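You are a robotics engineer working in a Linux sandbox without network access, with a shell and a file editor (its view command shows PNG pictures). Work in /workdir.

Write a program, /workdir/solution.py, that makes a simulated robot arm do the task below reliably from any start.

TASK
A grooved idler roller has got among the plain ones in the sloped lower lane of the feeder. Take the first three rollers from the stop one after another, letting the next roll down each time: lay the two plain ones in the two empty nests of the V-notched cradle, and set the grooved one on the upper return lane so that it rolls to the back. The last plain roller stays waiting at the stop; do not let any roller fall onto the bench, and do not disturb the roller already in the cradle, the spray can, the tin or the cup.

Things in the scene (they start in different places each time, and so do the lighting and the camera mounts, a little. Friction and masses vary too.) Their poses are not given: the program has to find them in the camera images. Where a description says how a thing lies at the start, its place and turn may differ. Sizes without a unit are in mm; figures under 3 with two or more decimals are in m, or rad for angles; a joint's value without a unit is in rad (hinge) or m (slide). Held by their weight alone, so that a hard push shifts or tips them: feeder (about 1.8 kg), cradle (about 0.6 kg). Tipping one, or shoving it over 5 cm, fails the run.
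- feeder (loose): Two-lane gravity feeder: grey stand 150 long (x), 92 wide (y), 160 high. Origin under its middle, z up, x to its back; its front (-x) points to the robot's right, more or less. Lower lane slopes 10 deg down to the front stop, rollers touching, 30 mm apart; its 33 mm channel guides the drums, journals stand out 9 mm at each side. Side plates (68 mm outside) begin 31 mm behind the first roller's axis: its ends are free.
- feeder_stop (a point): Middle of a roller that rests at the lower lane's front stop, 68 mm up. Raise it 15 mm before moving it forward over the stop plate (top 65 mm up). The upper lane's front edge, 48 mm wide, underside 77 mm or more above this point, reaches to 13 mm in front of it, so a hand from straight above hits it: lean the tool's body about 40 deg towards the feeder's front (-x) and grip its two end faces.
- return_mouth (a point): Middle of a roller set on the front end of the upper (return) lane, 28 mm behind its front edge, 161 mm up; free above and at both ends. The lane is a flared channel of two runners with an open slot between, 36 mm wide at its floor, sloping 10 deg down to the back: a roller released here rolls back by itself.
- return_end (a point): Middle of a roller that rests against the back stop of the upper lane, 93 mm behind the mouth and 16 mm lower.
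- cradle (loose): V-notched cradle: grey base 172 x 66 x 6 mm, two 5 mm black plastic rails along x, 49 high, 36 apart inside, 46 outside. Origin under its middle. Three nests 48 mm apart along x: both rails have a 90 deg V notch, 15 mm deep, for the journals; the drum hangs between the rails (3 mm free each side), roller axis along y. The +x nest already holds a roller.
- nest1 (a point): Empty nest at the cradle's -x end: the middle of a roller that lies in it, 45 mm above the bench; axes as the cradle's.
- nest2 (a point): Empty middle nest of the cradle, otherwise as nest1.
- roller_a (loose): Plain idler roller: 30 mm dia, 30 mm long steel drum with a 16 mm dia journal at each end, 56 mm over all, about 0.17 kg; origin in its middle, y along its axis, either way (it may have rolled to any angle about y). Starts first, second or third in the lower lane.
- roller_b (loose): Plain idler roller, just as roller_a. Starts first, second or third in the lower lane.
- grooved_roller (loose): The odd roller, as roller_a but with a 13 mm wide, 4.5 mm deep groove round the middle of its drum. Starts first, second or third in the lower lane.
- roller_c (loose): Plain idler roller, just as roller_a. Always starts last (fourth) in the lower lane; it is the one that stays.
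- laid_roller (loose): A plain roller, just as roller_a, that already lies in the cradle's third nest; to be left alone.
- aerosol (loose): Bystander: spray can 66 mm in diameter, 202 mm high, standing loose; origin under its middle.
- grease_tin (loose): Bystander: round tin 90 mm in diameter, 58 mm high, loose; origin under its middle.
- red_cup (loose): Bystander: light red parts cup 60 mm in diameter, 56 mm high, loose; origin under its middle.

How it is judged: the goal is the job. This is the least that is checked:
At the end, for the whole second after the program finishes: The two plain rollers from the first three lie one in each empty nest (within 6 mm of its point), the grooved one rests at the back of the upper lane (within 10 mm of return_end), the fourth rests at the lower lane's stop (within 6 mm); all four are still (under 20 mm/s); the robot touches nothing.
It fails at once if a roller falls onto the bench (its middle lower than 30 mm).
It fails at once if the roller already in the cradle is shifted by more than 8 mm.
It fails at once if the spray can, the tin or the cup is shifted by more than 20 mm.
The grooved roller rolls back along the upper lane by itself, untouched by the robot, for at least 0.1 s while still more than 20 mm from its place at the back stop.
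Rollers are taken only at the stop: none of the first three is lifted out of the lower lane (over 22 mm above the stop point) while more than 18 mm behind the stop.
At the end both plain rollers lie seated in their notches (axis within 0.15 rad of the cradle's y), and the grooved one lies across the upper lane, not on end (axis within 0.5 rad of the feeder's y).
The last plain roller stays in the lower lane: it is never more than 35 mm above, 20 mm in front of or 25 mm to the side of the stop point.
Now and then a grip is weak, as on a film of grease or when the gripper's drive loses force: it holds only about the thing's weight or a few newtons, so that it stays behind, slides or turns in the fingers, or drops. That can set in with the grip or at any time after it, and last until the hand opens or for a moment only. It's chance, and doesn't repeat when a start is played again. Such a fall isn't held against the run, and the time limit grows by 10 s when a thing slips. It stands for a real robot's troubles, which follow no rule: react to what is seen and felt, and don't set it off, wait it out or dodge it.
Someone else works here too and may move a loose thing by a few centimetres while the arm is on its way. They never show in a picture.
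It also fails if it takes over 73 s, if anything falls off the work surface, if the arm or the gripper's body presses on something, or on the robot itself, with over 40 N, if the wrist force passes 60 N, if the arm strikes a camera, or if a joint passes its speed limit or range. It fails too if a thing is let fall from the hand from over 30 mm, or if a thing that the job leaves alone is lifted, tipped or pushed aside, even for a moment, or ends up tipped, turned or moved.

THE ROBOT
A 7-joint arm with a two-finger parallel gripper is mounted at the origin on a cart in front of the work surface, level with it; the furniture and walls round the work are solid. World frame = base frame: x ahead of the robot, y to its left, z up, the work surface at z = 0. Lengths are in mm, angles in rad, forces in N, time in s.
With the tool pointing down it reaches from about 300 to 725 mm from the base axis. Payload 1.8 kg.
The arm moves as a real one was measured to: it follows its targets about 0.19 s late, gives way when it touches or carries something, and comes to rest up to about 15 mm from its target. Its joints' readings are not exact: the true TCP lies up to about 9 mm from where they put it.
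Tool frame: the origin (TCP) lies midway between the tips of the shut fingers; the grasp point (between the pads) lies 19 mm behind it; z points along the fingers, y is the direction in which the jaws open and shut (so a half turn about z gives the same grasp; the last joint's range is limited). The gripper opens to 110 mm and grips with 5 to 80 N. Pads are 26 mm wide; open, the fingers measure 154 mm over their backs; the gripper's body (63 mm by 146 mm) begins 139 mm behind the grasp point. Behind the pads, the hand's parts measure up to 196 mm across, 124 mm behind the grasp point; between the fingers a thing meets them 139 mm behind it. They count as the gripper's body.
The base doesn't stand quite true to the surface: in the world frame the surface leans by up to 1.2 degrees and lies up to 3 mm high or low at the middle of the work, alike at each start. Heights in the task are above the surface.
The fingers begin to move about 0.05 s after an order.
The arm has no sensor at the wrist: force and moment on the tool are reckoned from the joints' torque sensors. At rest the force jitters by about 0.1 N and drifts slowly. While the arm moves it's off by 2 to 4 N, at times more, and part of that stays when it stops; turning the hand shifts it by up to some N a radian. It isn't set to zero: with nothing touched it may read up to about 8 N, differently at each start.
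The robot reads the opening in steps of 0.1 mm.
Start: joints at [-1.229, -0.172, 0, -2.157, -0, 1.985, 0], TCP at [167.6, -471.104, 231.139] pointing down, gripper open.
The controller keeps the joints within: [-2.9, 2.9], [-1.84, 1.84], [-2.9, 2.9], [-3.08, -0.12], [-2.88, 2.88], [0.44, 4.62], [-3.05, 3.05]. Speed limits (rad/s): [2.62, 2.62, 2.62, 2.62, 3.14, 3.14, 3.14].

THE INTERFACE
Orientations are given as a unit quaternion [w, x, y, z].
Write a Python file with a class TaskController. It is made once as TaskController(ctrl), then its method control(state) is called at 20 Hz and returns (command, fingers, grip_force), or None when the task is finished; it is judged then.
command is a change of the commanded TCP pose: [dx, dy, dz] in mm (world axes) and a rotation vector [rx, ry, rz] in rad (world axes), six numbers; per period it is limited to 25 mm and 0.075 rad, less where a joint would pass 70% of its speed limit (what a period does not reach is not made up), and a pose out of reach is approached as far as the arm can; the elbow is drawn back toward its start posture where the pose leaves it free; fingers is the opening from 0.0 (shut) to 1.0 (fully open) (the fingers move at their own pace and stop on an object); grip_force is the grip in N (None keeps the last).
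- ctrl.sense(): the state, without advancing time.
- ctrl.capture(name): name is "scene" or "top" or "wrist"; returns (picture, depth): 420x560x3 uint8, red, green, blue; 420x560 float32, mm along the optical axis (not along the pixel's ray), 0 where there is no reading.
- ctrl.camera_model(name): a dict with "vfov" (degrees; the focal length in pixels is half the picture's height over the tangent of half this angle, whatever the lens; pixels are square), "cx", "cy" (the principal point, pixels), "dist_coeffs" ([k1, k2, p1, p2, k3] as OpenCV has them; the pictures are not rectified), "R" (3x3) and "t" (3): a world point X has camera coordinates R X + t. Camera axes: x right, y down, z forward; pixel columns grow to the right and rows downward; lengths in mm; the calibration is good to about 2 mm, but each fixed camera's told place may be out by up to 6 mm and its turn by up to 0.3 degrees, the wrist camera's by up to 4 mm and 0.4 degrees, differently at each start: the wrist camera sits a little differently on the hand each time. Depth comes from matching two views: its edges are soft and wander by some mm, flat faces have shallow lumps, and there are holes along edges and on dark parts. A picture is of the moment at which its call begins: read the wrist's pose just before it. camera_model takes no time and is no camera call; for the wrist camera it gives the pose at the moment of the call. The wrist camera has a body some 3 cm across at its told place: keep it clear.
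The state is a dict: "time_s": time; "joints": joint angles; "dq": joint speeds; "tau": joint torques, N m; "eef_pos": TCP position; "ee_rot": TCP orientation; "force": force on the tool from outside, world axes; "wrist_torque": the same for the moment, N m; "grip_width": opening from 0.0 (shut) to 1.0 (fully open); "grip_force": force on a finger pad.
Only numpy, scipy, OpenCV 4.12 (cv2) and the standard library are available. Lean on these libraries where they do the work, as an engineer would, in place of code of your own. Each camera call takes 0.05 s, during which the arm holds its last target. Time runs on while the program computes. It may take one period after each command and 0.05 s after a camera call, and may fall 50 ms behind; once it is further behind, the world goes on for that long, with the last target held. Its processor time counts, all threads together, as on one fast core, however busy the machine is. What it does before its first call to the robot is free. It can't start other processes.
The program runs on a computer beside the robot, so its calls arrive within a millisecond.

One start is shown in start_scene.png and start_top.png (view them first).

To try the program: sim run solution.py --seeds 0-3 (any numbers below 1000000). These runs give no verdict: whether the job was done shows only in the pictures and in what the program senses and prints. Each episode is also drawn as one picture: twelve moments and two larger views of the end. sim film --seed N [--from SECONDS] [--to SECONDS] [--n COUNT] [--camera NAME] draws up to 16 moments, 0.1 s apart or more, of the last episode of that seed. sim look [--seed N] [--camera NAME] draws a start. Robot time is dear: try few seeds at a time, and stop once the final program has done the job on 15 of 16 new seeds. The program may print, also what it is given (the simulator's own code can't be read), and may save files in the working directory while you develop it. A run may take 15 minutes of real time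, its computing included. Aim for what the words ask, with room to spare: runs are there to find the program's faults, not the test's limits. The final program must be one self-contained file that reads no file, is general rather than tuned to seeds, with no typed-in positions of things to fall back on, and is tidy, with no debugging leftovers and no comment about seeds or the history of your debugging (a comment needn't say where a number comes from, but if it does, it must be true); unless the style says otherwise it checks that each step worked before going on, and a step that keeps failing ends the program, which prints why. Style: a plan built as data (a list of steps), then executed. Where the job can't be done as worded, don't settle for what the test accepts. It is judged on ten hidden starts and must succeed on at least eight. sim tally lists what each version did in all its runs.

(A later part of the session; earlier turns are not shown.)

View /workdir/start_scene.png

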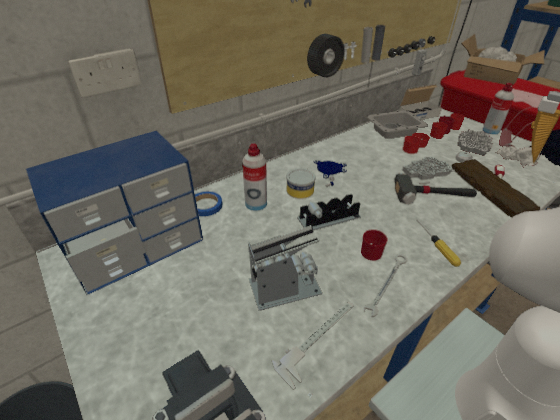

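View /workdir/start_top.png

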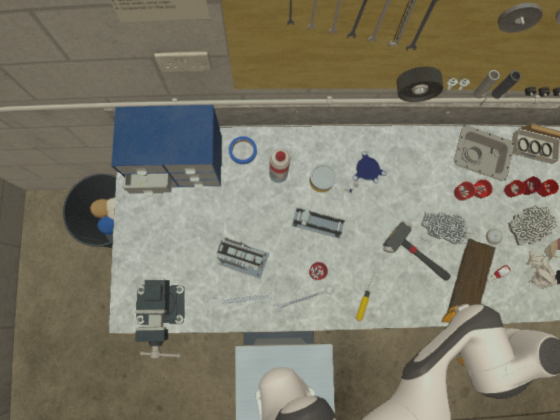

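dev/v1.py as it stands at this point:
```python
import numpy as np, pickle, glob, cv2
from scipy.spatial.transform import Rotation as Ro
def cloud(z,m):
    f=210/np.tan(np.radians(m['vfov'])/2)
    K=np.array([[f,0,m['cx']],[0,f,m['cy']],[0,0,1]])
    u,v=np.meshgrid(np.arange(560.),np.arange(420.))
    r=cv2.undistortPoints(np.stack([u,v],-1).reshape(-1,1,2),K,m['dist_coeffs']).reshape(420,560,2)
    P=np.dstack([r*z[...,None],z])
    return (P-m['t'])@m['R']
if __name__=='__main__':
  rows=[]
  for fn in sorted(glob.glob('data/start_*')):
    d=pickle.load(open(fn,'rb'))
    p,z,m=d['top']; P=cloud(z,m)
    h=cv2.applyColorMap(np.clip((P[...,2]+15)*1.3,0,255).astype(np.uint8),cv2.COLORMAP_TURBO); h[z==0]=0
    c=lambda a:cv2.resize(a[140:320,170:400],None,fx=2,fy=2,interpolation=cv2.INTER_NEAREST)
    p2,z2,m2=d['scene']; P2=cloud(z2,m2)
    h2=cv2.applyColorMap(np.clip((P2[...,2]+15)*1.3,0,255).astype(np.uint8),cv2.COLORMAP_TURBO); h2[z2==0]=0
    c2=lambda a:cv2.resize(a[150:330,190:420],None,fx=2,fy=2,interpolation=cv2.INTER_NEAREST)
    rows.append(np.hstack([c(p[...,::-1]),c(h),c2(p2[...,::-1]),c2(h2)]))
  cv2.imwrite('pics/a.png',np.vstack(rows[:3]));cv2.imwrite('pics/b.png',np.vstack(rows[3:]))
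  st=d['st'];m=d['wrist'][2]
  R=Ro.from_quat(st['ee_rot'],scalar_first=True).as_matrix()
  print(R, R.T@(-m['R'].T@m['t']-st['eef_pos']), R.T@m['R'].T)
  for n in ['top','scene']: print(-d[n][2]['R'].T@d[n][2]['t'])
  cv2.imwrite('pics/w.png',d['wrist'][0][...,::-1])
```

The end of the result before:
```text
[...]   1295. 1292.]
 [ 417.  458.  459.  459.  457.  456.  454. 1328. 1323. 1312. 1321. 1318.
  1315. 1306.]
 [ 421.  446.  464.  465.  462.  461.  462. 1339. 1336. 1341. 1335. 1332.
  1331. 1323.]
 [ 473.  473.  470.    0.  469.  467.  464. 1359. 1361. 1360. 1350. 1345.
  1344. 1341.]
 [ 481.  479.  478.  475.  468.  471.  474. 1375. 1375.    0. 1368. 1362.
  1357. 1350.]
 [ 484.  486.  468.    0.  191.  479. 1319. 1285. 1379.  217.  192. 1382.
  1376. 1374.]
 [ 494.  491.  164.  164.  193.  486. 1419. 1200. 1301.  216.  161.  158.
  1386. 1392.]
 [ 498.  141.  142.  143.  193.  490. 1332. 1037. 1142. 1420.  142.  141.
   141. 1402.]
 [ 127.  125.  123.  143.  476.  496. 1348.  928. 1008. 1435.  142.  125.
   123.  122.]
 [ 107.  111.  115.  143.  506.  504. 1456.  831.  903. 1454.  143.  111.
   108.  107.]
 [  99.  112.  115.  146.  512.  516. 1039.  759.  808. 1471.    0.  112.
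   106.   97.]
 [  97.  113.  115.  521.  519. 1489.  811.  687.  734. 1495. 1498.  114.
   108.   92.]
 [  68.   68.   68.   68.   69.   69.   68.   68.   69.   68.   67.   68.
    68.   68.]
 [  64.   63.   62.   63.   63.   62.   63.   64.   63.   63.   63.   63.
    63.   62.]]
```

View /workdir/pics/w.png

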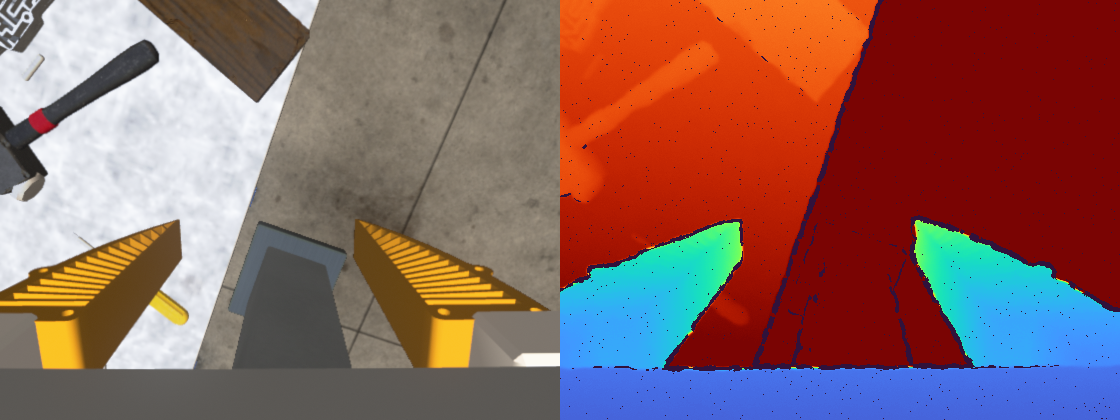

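```bash
cd /workdir; cat > dev/explore.py <<'E'
import numpy as np, pickle
from scipy.spatial.transform import Rotation as Ro
def rot(st): return Ro.from_quat(st['ee_rot'],scalar_first=True)
def tool(yaw,lean):
    c,s=np.cos(lean),np.sin(lean)
    return Ro.from_euler('z',yaw)*Ro.from_matrix(np.array([[c,0,s],[0,-1,0],[s,0,-c]]).T)
class TaskController:
    def __init__(s, ctrl):
        s.c=ctrl; s.g=s.run(); s.log=[]; s.shots=[]; s.f=1.
    def control(s, st):
        s.st=st
        try: c=next(s.g)
        except StopIteration:
            pickle.dump((s.log,s.shots),open('/workdir/data/explore.pkl','wb')); return None
        s.log.append((st,s.p.copy(),s.R.as_quat()))
        return c,s.f,30
    def move(s,p,R,T,wait=0.8):
        p0,R0=s.p.copy(),s.R; rv=(R*R0.inv()).as_rotvec(); n=int(T*20)
        for i in range(1,n+1):
            u=i/n; u=u**3*(10-15*u+6*u*u)
            pn=p0+(p-p0)*u; Rn=Ro.from_rotvec(rv*u)*R0
            c=np.r_[pn-s.p,(Rn*s.R.inv()).as_rotvec()]; s.p,s.R=pn,Rn
            yield c
        for i in range(int(wait*20)): yield np.zeros(6)
    def shot(s,name):
        st=s.c.sense(); m=s.c.camera_model('wrist'); p,z=s.c.capture('wrist'); s.shots.append((name,st,m,p,z))
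        print(name,(st['eef_pos']-s.p).round(1),np.degrees((rot(st)*s.R.inv()).as_rotvec()).round(2),st['joints'].round(2),st['force'].round(1))
    def run(s):
        s.p=s.st['eef_pos'].copy(); s.R=rot(s.st)
        d=np.radians
        s.shot('start')
        cy=d(82); C=np.array([571,-224,45.])
        yield from s.move(np.array([420,-330,280.]),tool(d(10),0),2,0)
        yield from s.move(C+[0,0,150],tool(cy,0),2); s.shot('c150')
        yield from s.move(C+[0,0,60],tool(cy,0),1); s.shot('c60')
        yield from s.move(C+[0,0,25]-24*np.array([np.cos(cy),np.sin(cy),0]),tool(cy,0),1); s.shot('c25')
        yield from s.move(C+[-40,0,60],tool(cy-d(90),d(35)),2.5); s.shot('cside')
        yield from s.move(C+[0,-30,70],tool(cy,d(30)),2.5); s.shot('clean')
        fy=d(51); F=np.array([476,274,0.]); Rf=Ro.from_euler('z',fy)
        yield from s.move(np.array([480,-50,280.]),tool(fy,d(10)),1.5,0)
        yield from s.move(F+[0,0,240],tool(fy,0),2); s.shot('ftop')
        S=F+Rf.apply([-55,0,68]); R=tool(fy,d(40)); z=R.apply([0,0,1])
        yield from s.move(S-z*200,R,2); s.shot('f200')
        yield from s.move(S-z*110,R,1); s.shot('f110')
        yield from s.move(S-z*55,R,1); s.shot('f55')
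        R=tool(fy,d(65)); z=R.apply([0,0,1])
        yield from s.move(S-z*80+[0,0,30],R,1.5); s.shot('ffront')
        yield from s.move(S+Rf.apply([-100,0,200]),tool(fy,d(20)),1.5,0)
        R=tool(fy-d(90),d(40)); z=R.apply([0,0,1])
        yield from s.move(F+Rf.apply([-20,90,220]),R,2.5,0)
        yield from s.move(F+Rf.apply([-20,110,130]),R,1.5); s.shot('fside')
        yield from s.move(F+Rf.apply([-20,110,250]),R,1.0)
        for f in (0.75,56/110,0.):
            s.f=f
            for i in range(20): yield np.zeros(6)
            s.shot('g%.2f'%f)
E
sim run dev/explore.py --seeds 0; cat > dev/v3.py <<'E'
import sys; sys.path.insert(0,'dev')
from v1 import *
log,shots=pickle.load(open('data/explore.pkl','rb'))
ims=[]
for name,st,m,p,z in shots:
    P=cloud(z,m); h=cv2.applyColorMap(np.clip((P[...,2]+15)*1.3,0,255).astype(np.uint8),cv2.COLORMAP_TURBO); h[z==0]=0
    a=p[...,::-1].copy(); cv2.putText(a,name,(5,20),0,.7,(0,0,255),2); ims.append(np.hstack([a,h]))
    cv2.imwrite('pics/s_%s.png'%name,cv2.resize(p[...,::-1],None,fx=2.5,fy=2.5,interpolation=cv2.INTER_CUBIC))
g=lambda I:np.vstack([np.hstack(I[i:i+2]) for i in range(0,len(I),2)])
cv2.imwrite('pics/a.png',g(ims[:6]));cv2.imwrite('pics/b.png',g(ims[6:12]))
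E
python3 dev/v3.py; ls pics
```

View /workdir/pics/a.png

View /workdir/pics/b.png

```text
seed 0: ran (41.15 s)
  peaks (forces smoothed over 0.04 s; joint_speed as a share of its limit): {'wrist_N': 2.05, 'joint_speed': 0.72}
  printed:
    start [0. 0. 0.] [0. 0. 0.] [-1.23 -0.17  0.   -2.16 -0.    1.99  0.  ] [ 2.1  2.4 -4. ]
    c150 [-5.   5.9 -0.2] [ 0.58  0.43 -0.85] [-0.52  0.19  0.16 -1.82 -0.03  1.99 -1.77] [-4.1 -8.1 -5.3]
    c60 [-0.6  3.2 -1.4] [ 0.5   0.74 -0.78] [-0.45  0.29  0.09 -1.91 -0.03  2.18 -1.77] [-3.3 -7.1 -4.6]
    c25 [-2.4  1.8  1. ] [-0.08  0.88 -0.55] [-0.44  0.35  0.04 -1.92 -0.03  2.25 -1.81] [-2.8 -7.4 -3.5]
    cside [ 7.   0.9 -4.6] [0.86 0.32 0.29] [-0.38 -0.02  0.07 -2.54  1.37  3.03 -1.5 ] [-3.7 -0.4 -9.4]
    clean [3.8 4.  0.2] [-0.28 -0.62 -0.88] [-0.68  0.53  0.05 -1.57  0.45  1.82 -2.23] [-3.9 -7.7 -7.3]
    ftop [ 2.4  3.8 -1.5] [ 1.28 -0.56  0.47] [ 0.15 -0.04  0.37 -1.99  0.03  1.97 -0.4 ] [-4.8 -5.8 -5.1]
    f200 [ 5.8 -4.4  0.2] [-0.61  0.42 -0.73] [ 0.02 -1.06 -0.03 -3.06  0.71  2.34 -1.29] [-4.9 -3.3 -7.4]
    f110 [-4.   0.9 -1.8] [0.02 0.97 0.23] [ 0.2  -0.68  0.09 -3.02  1.17  2.66 -1.59] [-5.3 -5.2 -8.9]
    f55 [-3.2  2.2 -0.6] [0.48 0.75 0.39] [ 0.32 -0.4   0.08 -2.9   1.56  2.79 -1.93] [-5.4 -4.7 -5.9]
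    ffront [ 7.8  1.4 -1. ] [-0.55  1.06 -0.52] [ 0.63 -0.55 -0.75 -3.06  1.86  2.58 -2.75] [-3.7 -3.3 -9.2]
    fside [ 20.6  -0.8 -10.2] [-6.46 -2.94 -0.72] [ 1.27  0.75 -0.1  -1.55  2.43  4.42 -0.92] [-0.2  0.2 -6.9]
    g0.75 [27.5  1.  -6.6] [-5.46 -4.51 -0.67] [ 1.24  0.58 -0.08 -1.47  2.41  4.58 -1.06] [ 0.4  1.3 -7.8]
    g0.51 [27.6  1.  -6.6] [-5.46 -4.51 -0.67] [ 1.24  0.58 -0.08 -1.47  2.41  4.58 -1.06] [ 0.6  1.4 -7.7]
    g0.00 [27.6  1.  -6.6] [-5.46 -4.51 -0.67] [ 1.24  0.58 -0.08 -1.47  2.41  4.58 -1.06] [ 0.5  1.6 -7.7]
seed 0 drawn, picture: /workdir/pics/film_7_0.png
1 run
a.png
b.png
film_7_0.png
s_c150.png
s_c25.png
s_c60.png
s_clean.png
s_cside.png
s_f110.png
s_f200.png
s_f55.png
s_ffront.png
s_fside.png
s_ftop.png
s_g0.00.png
s_g0.51.png
s_g0.75.png
s_start.png
w.png
```

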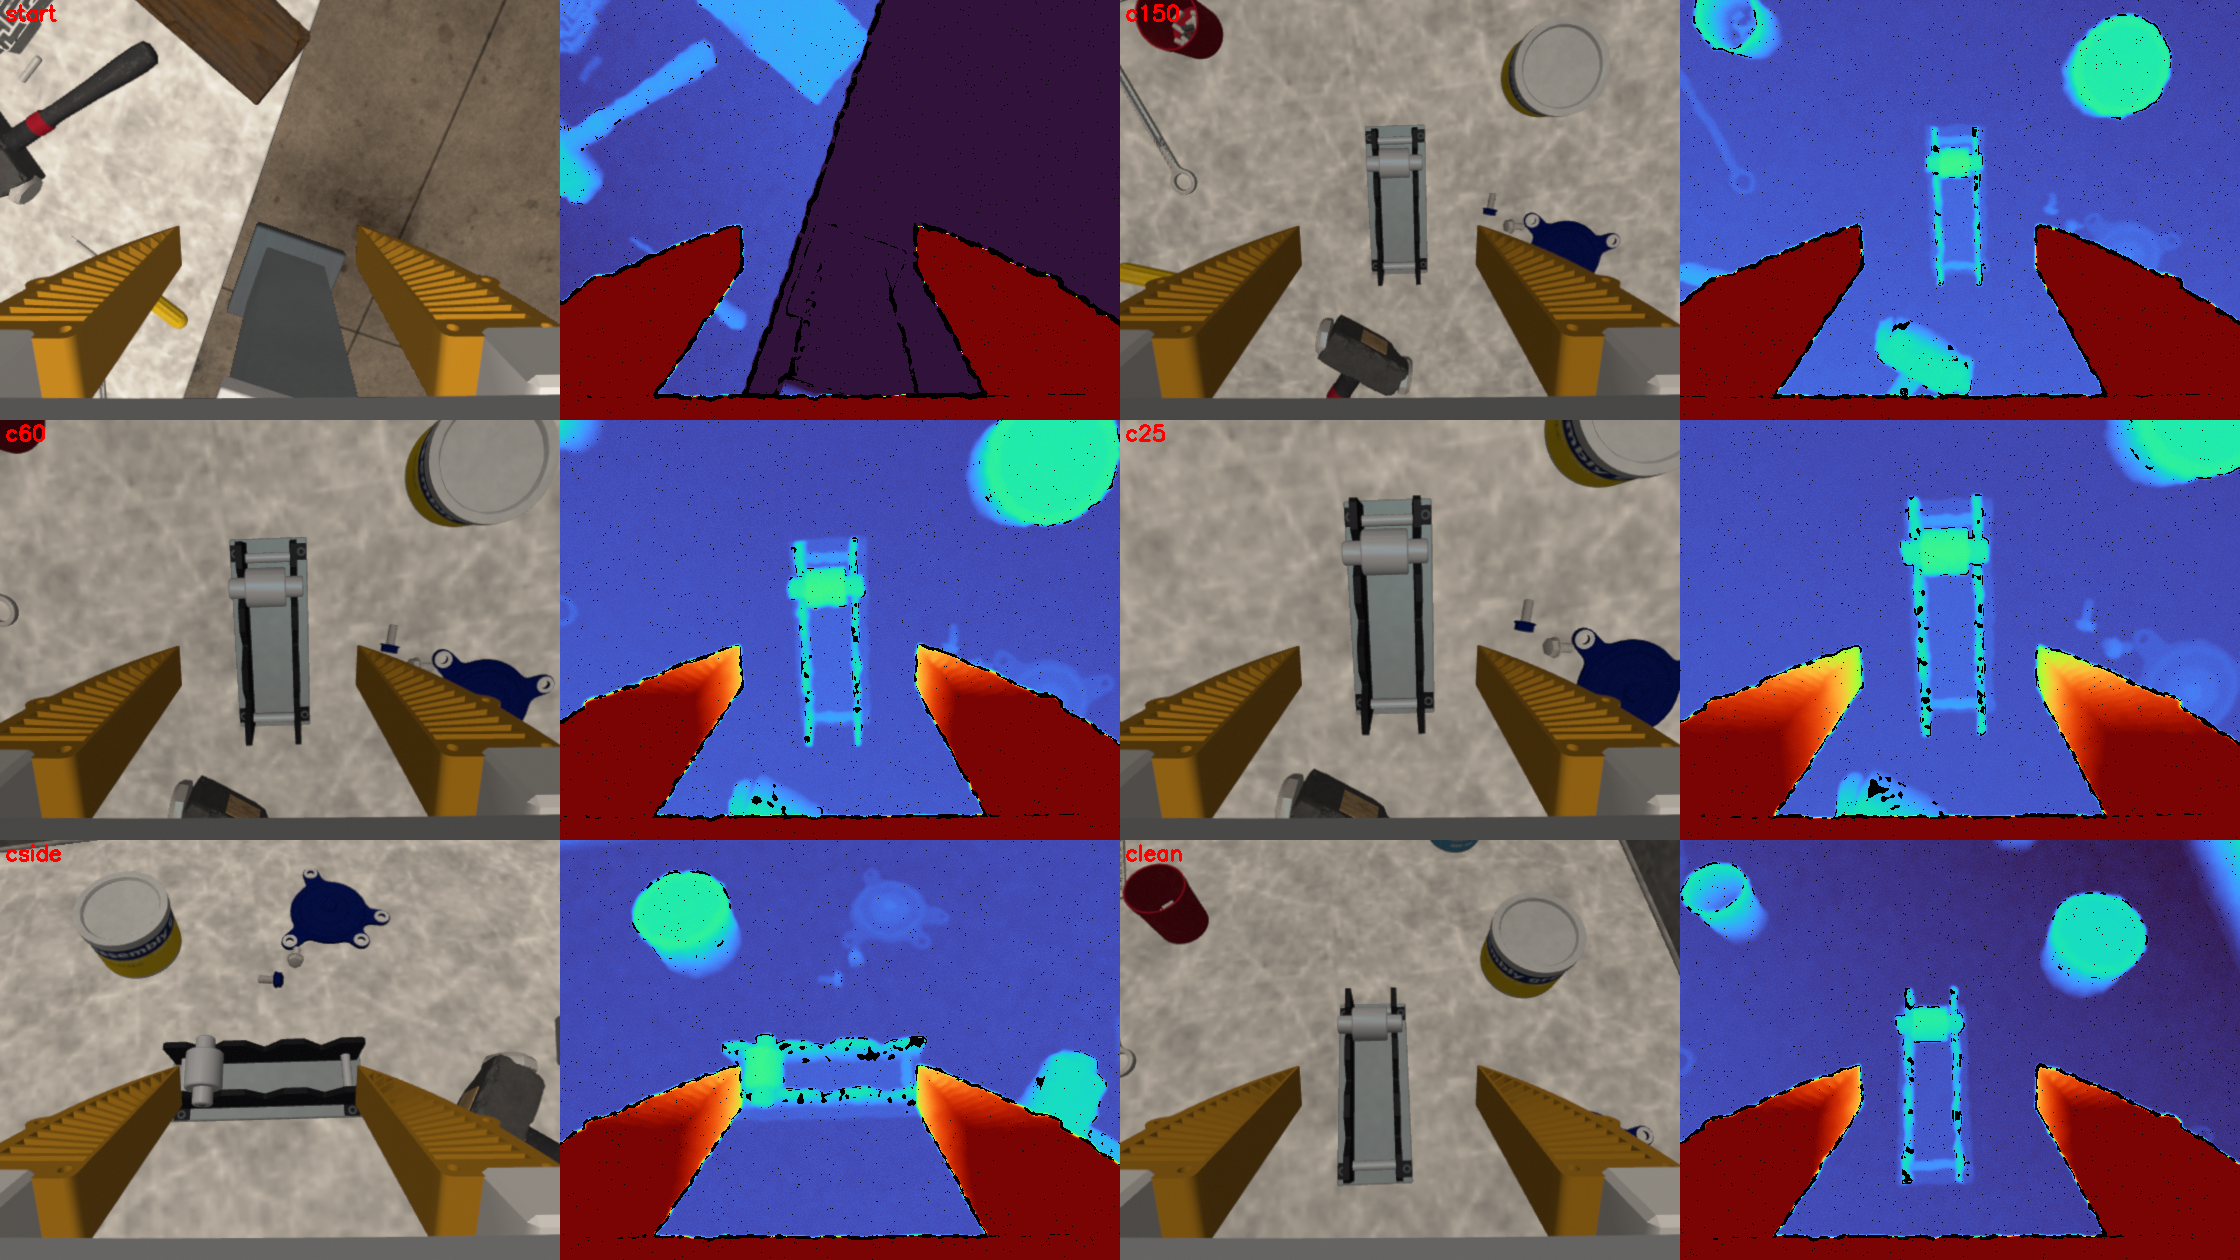

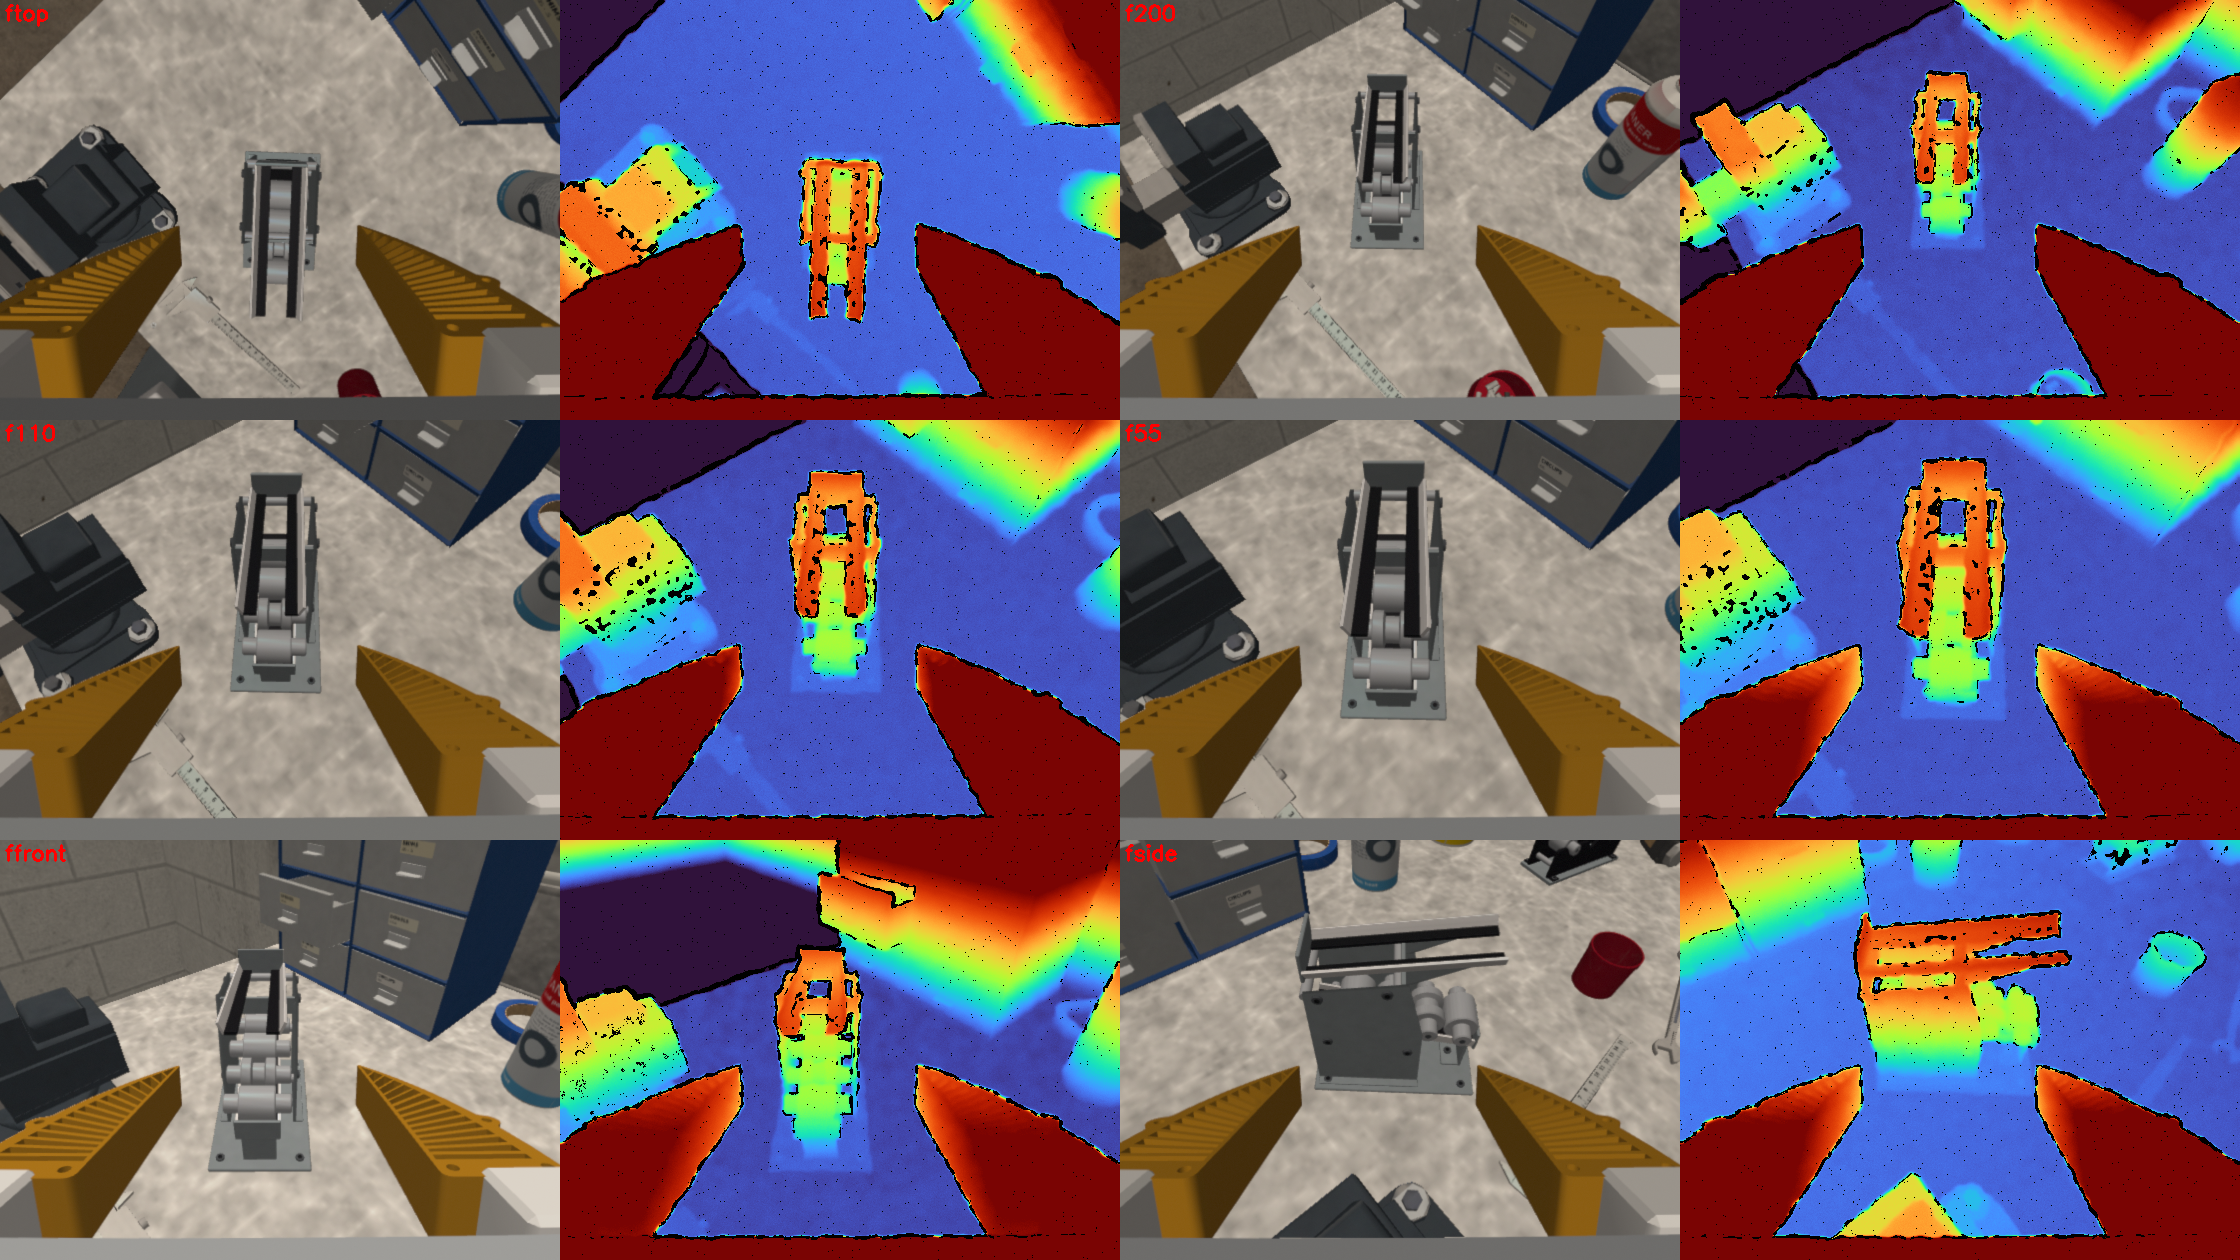

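View /workdir/pics/s_f55.png

View /workdir/pics/s_fside.png

View /workdir/pics/s_c25.png

View /workdir/pics/film_7_0.png

```bash
cd /workdir; cat > dev/kin.py <<'E'
import numpy as np
from scipy.spatial.transform import Rotation as Ro
DH=[(0,333,0),(0,0,-np.pi/2),(0,316,np.pi/2),(82.5,0,np.pi/2),(-82.5,384,-np.pi/2),(0,0,np.pi/2),(88,0,np.pi/2)]
def frames(q):
    T=np.eye(4);F=[]
    for (a,d,al),t in zip(DH,q):
        ca,sa,c,s=np.cos(al),np.sin(al),np.cos(t),np.sin(t)
        T=T@np.array([[c,-s,0,a],[s*ca,c*ca,-sa,-sa*d],[s*sa,c*sa,ca,ca*d],[0,0,0,1]]);F.append(T)
    return F
if __name__=='__main__':
    import pickle
    log,shots=pickle.load(open('data/explore.pkl','rb'))
    for n,st,*_ in shots[:12:3]:
        T=frames(st['joints'])[-1]; R=Ro.from_quat(st['ee_rot'],scalar_first=True).as_matrix()
        print((T[:3,:3].T@(st['eef_pos']-T[:3,3])).round(2),Ro.from_matrix(T[:3,:3].T@R).as_rotvec().round(4))
    for st,p,q in log[60:200:2]:
        print(round(st['time_s'],2),p.round(1),(st['eef_pos']-p).round(1),st['force'].round(1))
    for st,p,q in log[-62:-40:2]+log[-20::2]: print(round(st['time_s'],2),st['grip_width']*110)
E
python3 dev/kin.py
```

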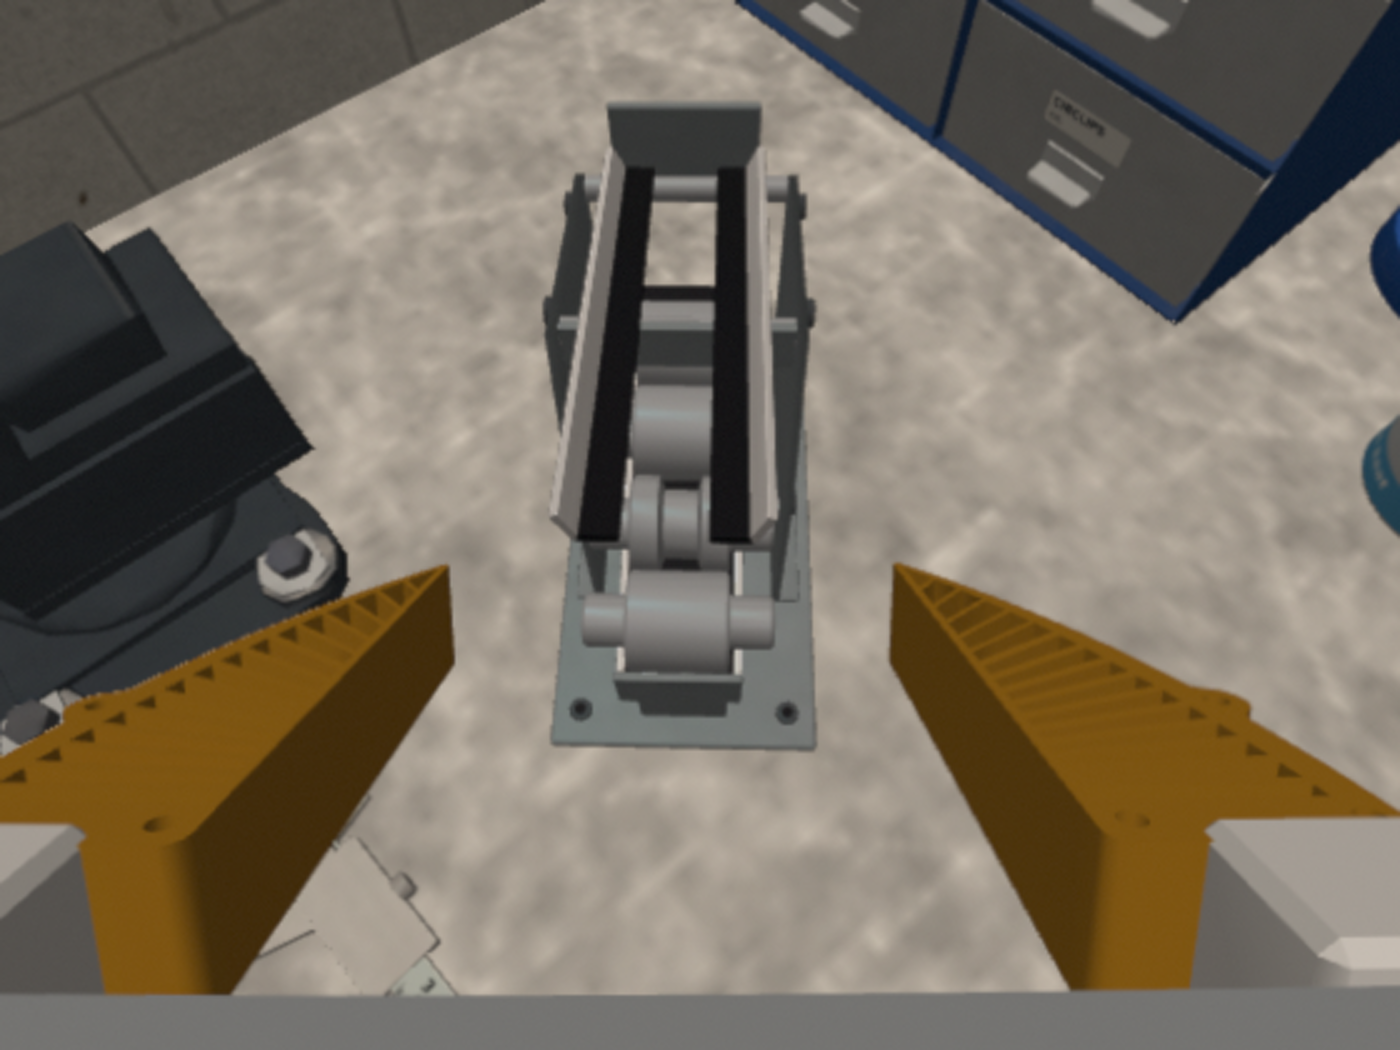

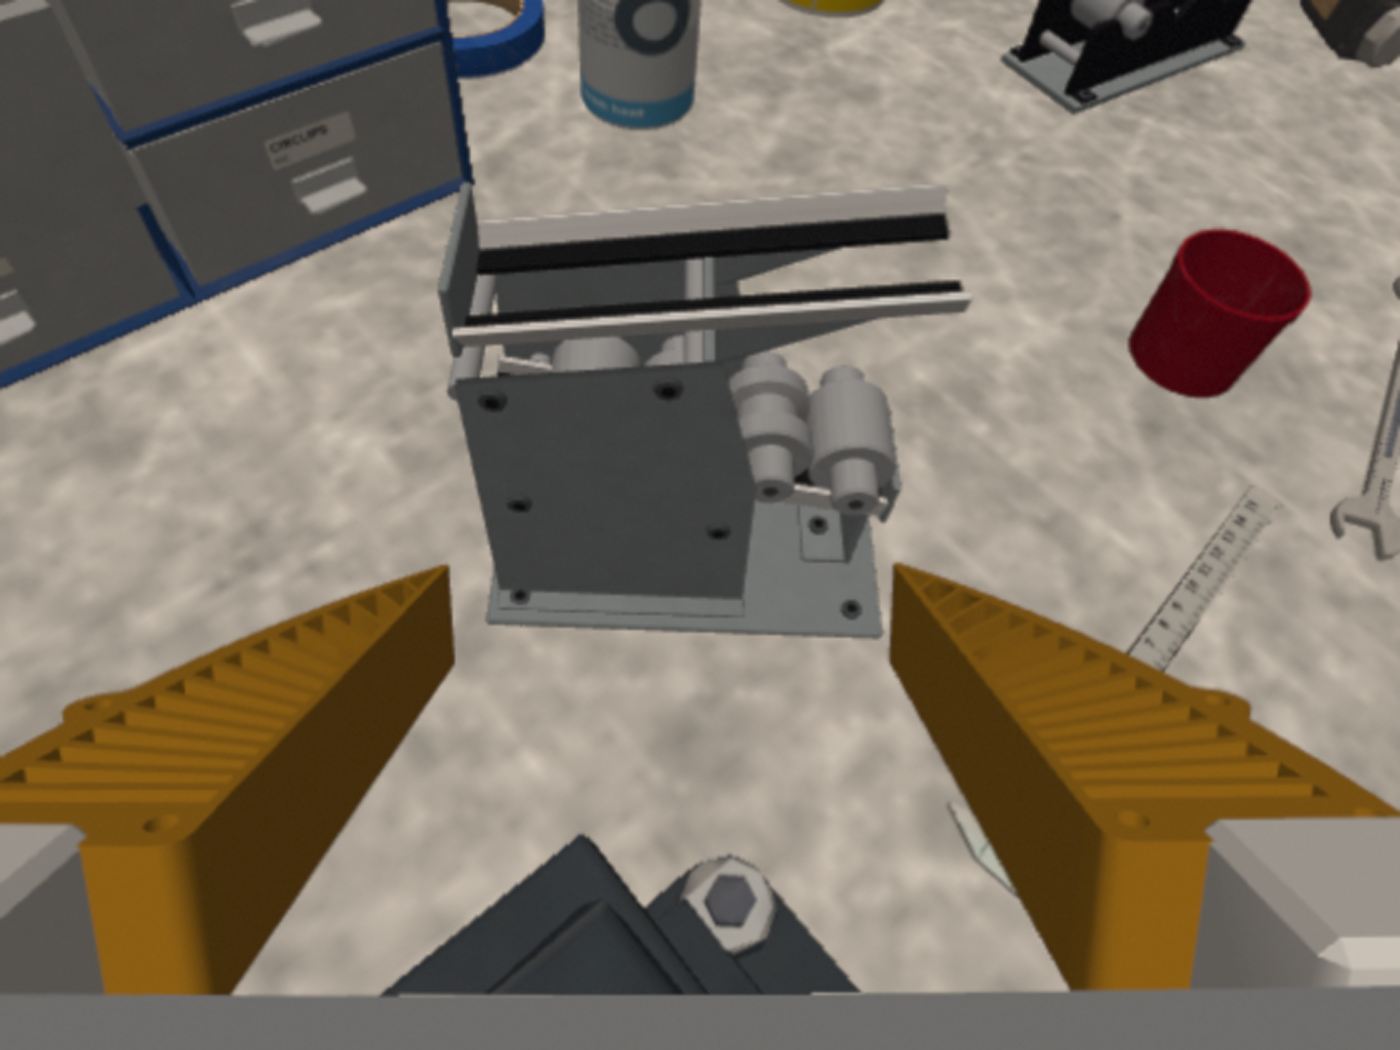

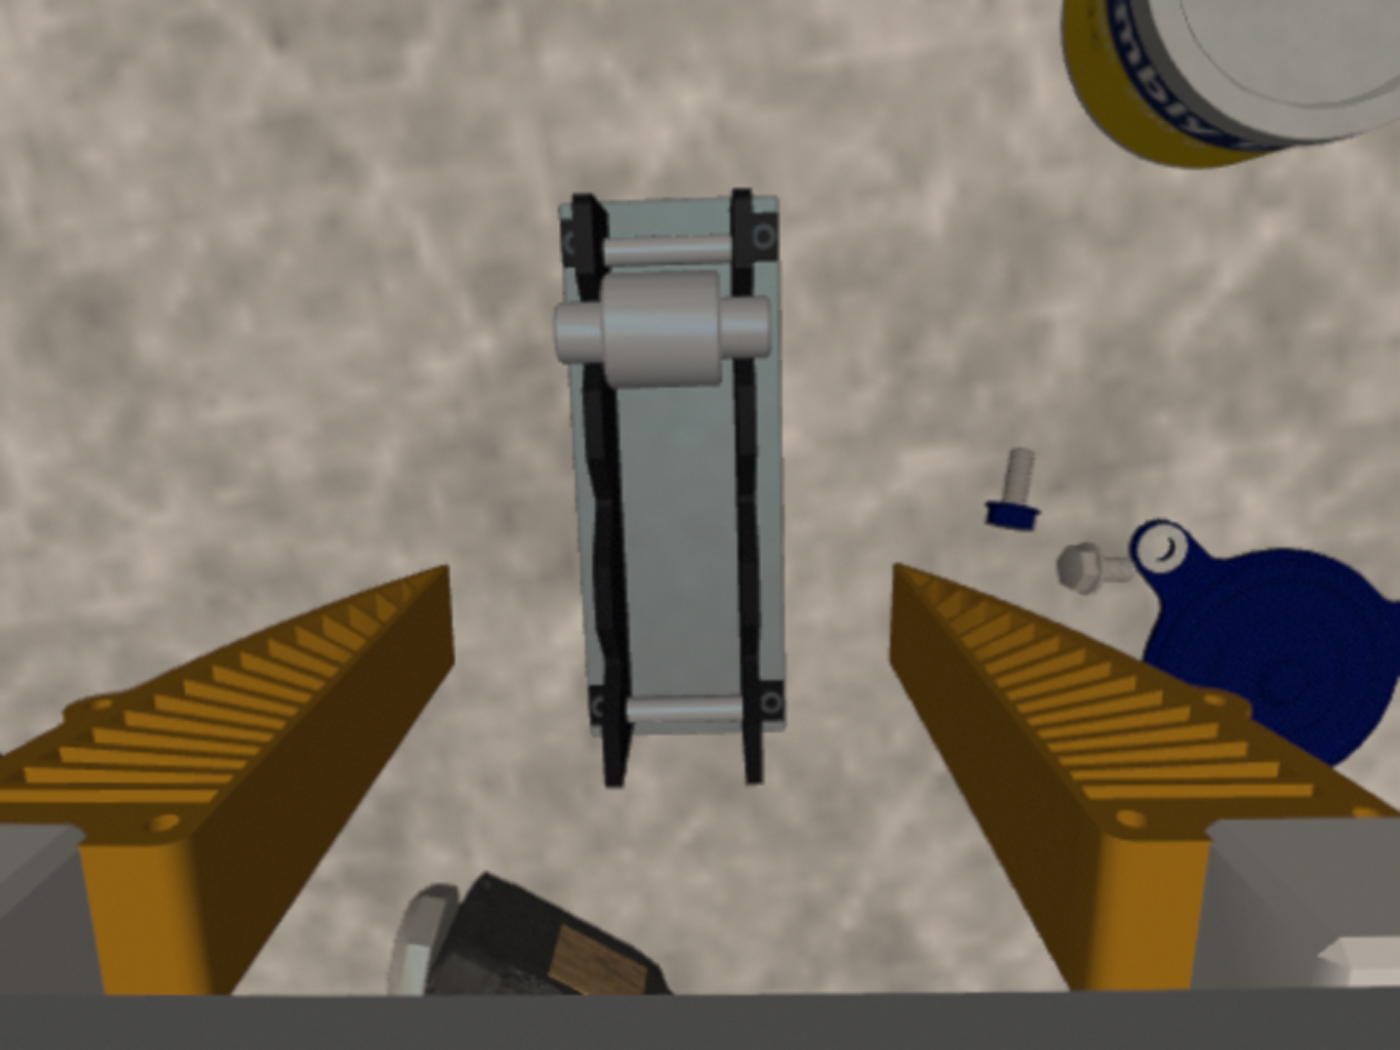

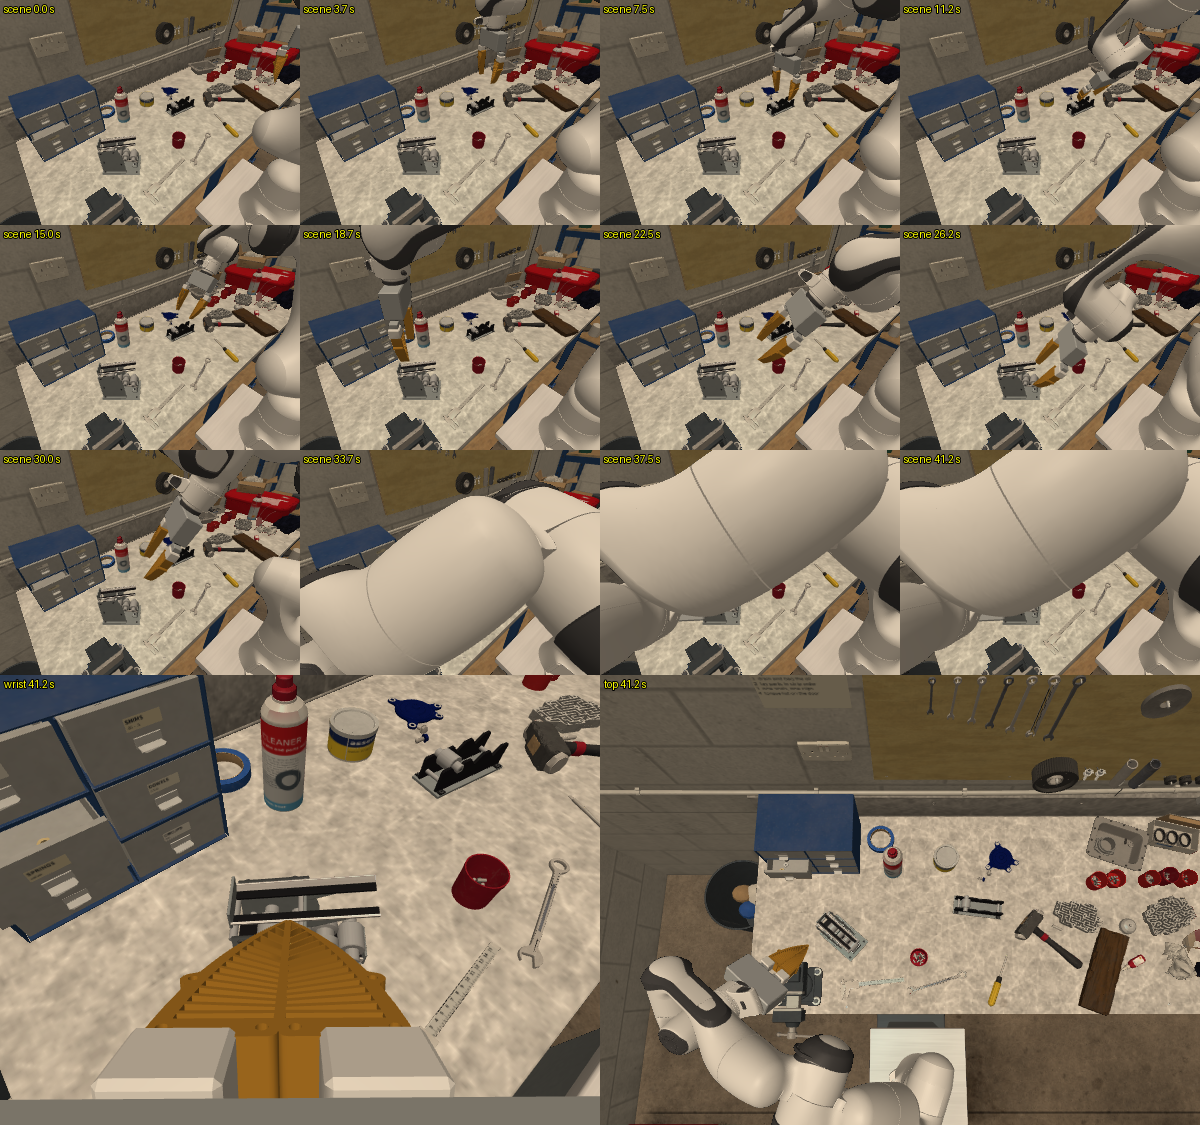

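```text
[  0.   -0.  348.3] [ 0. -0. -0.]
[  0.    0.  348.3] [-0.  0.  0.]
[  0.   -0.  348.3] [ 0.  0. -0.]
[  0.   -0.  348.3] [0. 0. 0.]
3.05 [ 502.6 -272.   233.5] [-38.3 -16.9  19.3] [-4.7 -4.5 -5.2]
3.15 [ 516.4 -262.3  225.7] [-38.4 -16.   19.3] [-6.8 -5.5 -5. ]
3.25 [ 529.4 -253.2  218.4] [-37.2 -13.8  18.5] [-6.2 -5.8 -3.7]
3.35 [ 541.1 -245.   211.8] [-35.  -11.2  17. ] [-6.5 -7.  -4.2]
3.45 [ 551.1 -238.   206.2] [-32.1  -8.5  14.9] [-6.6 -6.4 -3.3]
3.55 [ 559.1 -232.4  201.7] [-28.3  -5.5  12.4] [-6.3 -6.6 -5.2]
3.65 [ 564.9 -228.3  198.4] [-23.8  -2.3   9.5] [-5.1 -7.1 -5.2]
3.75 [ 568.6 -225.7  196.4] [-19.    0.9   6.5] [-5.1 -7.2 -6.2]
3.85 [ 570.4 -224.4  195.3] [-14.3   3.9   3.6] [-5.3 -9.1 -3.9]
3.95 [ 571. -224.  195.] [-10.1   6.4   1.3] [-5.3 -8.2 -4.5]
4.05 [ 571. -224.  195.] [-7.   8.3 -0.1] [-4.8 -7.1 -4.8]
4.15 [ 571. -224.  195.] [-5.4  9.  -0.6] [-4.3 -7.3 -4.4]
4.25 [ 571. -224.  195.] [-4.8  8.5 -0.4] [-3.4 -7.8 -4.5]
4.35 [ 571. -224.  195.] [-4.8  7.6 -0.1] [-4.1 -8.1 -5.9]
4.45 [ 571. -224.  195.] [-4.8  6.9  0. ] [-4.  -7.9 -6. ]
4.55 [ 571. -224.  195.] [-4.9  6.5  0. ] [-3.9 -7.9 -5.2]
4.65 [ 571. -224.  195.] [-4.9  6.3 -0.1] [-4.2 -8.  -5.3]
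4.75 [ 571. -224.  195.] [-5.   6.1 -0.1] [-4.1 -8.1 -5.1]
4.85 [ 571.  -224.   194.9] [-5.   5.9 -0.1] [-4.1 -8.1 -5.3]
5.0 [ 571.  -224.   192.6] [-5.1  5.5  2.2] [-4.5 -7.8 -5.5]
5.1 [ 571.  -224.   185.7] [-5.2  5.3  9. ] [-4.4 -8.  -5.3]
5.2 [ 571.  -224.   173.8] [-5.1  5.1 20.3] [-5.1 -8.3 -4.4]
5.3 [ 571.  -224.   158.4] [-3.6  4.4 32.9] [-3.7 -7.7 -4. ]
5.4 [ 571.  -224.   141.6] [-1.2  3.6 42. ] [-3.6 -8.4 -3.3]
5.5 [ 571.  -224.   126.2] [ 0.5  3.2 43.9] [-3.5 -8.5 -4.1]
5.6 [ 571.  -224.   114.3] [ 1.   3.3 38.3] [-4.4 -7.5 -3.5]
5.7 [ 571.  -224.   107.4] [ 0.8  3.8 27.1] [-3.3 -9.1 -5.6]
5.8 [ 571.  -224.   105.1] [ 0.2  4.3 14. ] [-4.4 -7.5 -5.6]
5.9 [ 571. -224.  105.] [-0.4  4.7  3.8] [-3.7 -9.3 -4.9]
6.0 [ 571. -224.  105.] [-0.7  4.7 -0.8] [-3.2 -8.2 -4.8]
6.1 [ 571. -224.  105.] [-0.6  4.5 -1.2] [-3.7 -7.4 -4.4]
6.2 [ 571. -224.  105.] [-0.3  4.2 -1.2] [-3.3 -7.7 -4.8]
6.3 [ 571. -224.  105.] [-0.2  4.  -1.2] [-3.5 -7.6 -4.9]
6.4 [ 571. -224.  105.] [-0.3  3.8 -1.3] [-3.2 -7.8 -4.7]
6.5 [ 571. -224.  105.] [-0.4  3.6 -1.3] [-3.3 -7.6 -4.4]
6.6 [ 571. -224.  105.] [-0.5  3.4 -1.3] [-3.3 -7.7 -4.4]
6.7 [ 571. -224.  105.] [-0.6  3.2 -1.3] [-3.3 -7.1 -4.6]
6.85 [ 570.9 -224.6  104.1] [-0.6  3.5 -0.5] [-3.6 -7.1 -4.8]
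6.95 [ 570.7 -226.5  101.4] [-0.3  5.2  2.2] [-3.9 -6.9 -4.4]
7.05 [ 570.2 -229.6   96.8] [0.1 7.8 6.8] [-4.  -7.2 -4.9]
7.15 [ 569.6 -233.7   90.8] [ 0.5 10.3 12.8] [-4.3 -6.8 -4. ]
7.25 [ 569.  -238.1   84.2] [ 0.7 11.9 17.8] [-2.9 -7.  -5.3]
7.35 [ 568.4 -242.2   78.2] [ 0.6 12.2 19.8] [-3.4 -8.3 -4. ]
7.45 [ 568.  -245.3   73.6] [ 0.  10.9 18.1] [-2.7 -9.4 -5.2]
7.55 [ 567.7 -247.1   70.9] [-0.7  8.6 13.7] [-3.  -6.9 -4. ]
7.65 [ 567.7 -247.7   70. ] [-1.3  5.7  8.2] [-2.6 -7.8 -4.5]
7.75 [ 567.7 -247.8   70. ] [-1.9  3.5  3.6] [-2.7 -7.5 -5.1]
7.85 [ 567.7 -247.8   70. ] [-2.2  2.6  1.3] [-2.6 -7.7 -4.3]
7.95 [ 567.7 -247.8   70. ] [-2.3  2.4  1. ] [-2.6 -7.4 -3.6]
8.05 [ 567.7 -247.8   70. ] [-2.2  2.4  1. ] [-2.4 -7.3 -3.8]
8.15 [ 567.7 -247.8   70. ] [-2.1  2.3  1. ] [-2.5 -7.3 -3.7]
8.25 [ 567.7 -247.8   70. ] [-2.2  2.3  1. ] [-2.7 -7.7 -3.4]
8.35 [ 567.7 -247.8   70. ] [-2.2  2.1  1. ] [-2.8 -7.8 -3.3]
8.45 [ 567.7 -247.8   70. ] [-2.3  1.9  1. ] [-2.8 -7.5 -3.3]
8.55 [ 567.7 -247.8   70. ] [-2.4  1.8  1. ] [-2.8 -7.4 -3.5]
8.7 [ 567.6 -247.7   70.1] [-2.4  1.5  0.9] [-2.9 -7.6 -3.6]
8.8 [ 567.3 -247.6   70.3] [-2.2  1.2  0.7] [-2.7 -7.6 -3.7]
8.9 [ 566.9 -247.2   70.8] [-1.7  0.5  0.3] [-3.1 -7.4 -4. ]
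9.0 [ 566.1 -246.7   71.5] [-0.4 -0.6 -0.3] [-3.8 -8.  -3.7]
9.1 [ 564.9 -246.    72.6] [ 2.  -1.6 -1.3] [-4.6 -8.3 -4.6]
9.2 [ 563.5 -245.    74. ] [ 5.2 -2.8 -3.5] [-4.1 -8.5 -3.5]
9.3 [ 561.7 -243.9   75.7] [ 8.4 -3.8 -6.3] [-4.  -8.  -3.8]
9.4 [ 559.6 -242.5   77.7] [11.3 -4.4 -8.8] [-4.5 -7.8 -5.6]
9.5 [ 557.3 -241.    79.9] [ 13.8  -5.2 -10.4] [-3.6 -7.3 -6.5]
9.6 [ 554.7 -239.4   82.3] [ 15.8  -6.2 -11.2] [-5.  -8.  -5.5]
9.7 [ 552.1 -237.7   84.9] [ 17.5  -7.2 -11.5] [-4.1 -7.9 -6.8]
9.8 [ 549.3 -235.9   87.5] [ 18.8  -8.2 -11.6] [-3.8 -6.5 -5.9]
9.9 [ 546.6 -234.1   90.1] [ 19.6  -9.  -11.7] [-5.  -6.1 -5.5]
10.0 [ 543.9 -232.4   92.7] [ 19.7  -9.5 -11.7] [-5.6 -5.9 -7.7]
10.1 [ 541.4 -230.7   95.1] [ 19.6  -9.4 -11.6] [-4.1 -3.5 -5.2]
36.6 109.94823529411764
36.7 109.94823529411764
36.8 100.94117647058822
36.9 84.79058823529411
37.0 82.82352941176471
37.1 82.51294117647058
37.2 82.51294117647058
37.3 82.51294117647058
37.4 82.51294117647058
37.5 82.51294117647058
37.6 82.51294117647058
38.75 56.009411764705874
38.9 46.89882352941176
39.0 12.216470588235294
39.1 1.4494117647058822
39.2 0.4141176470588235
39.3 0.4141176470588235
39.4 0.4141176470588235
39.5 0.4141176470588235
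39.6 0.4141176470588235
39.7 0.4141176470588235
```

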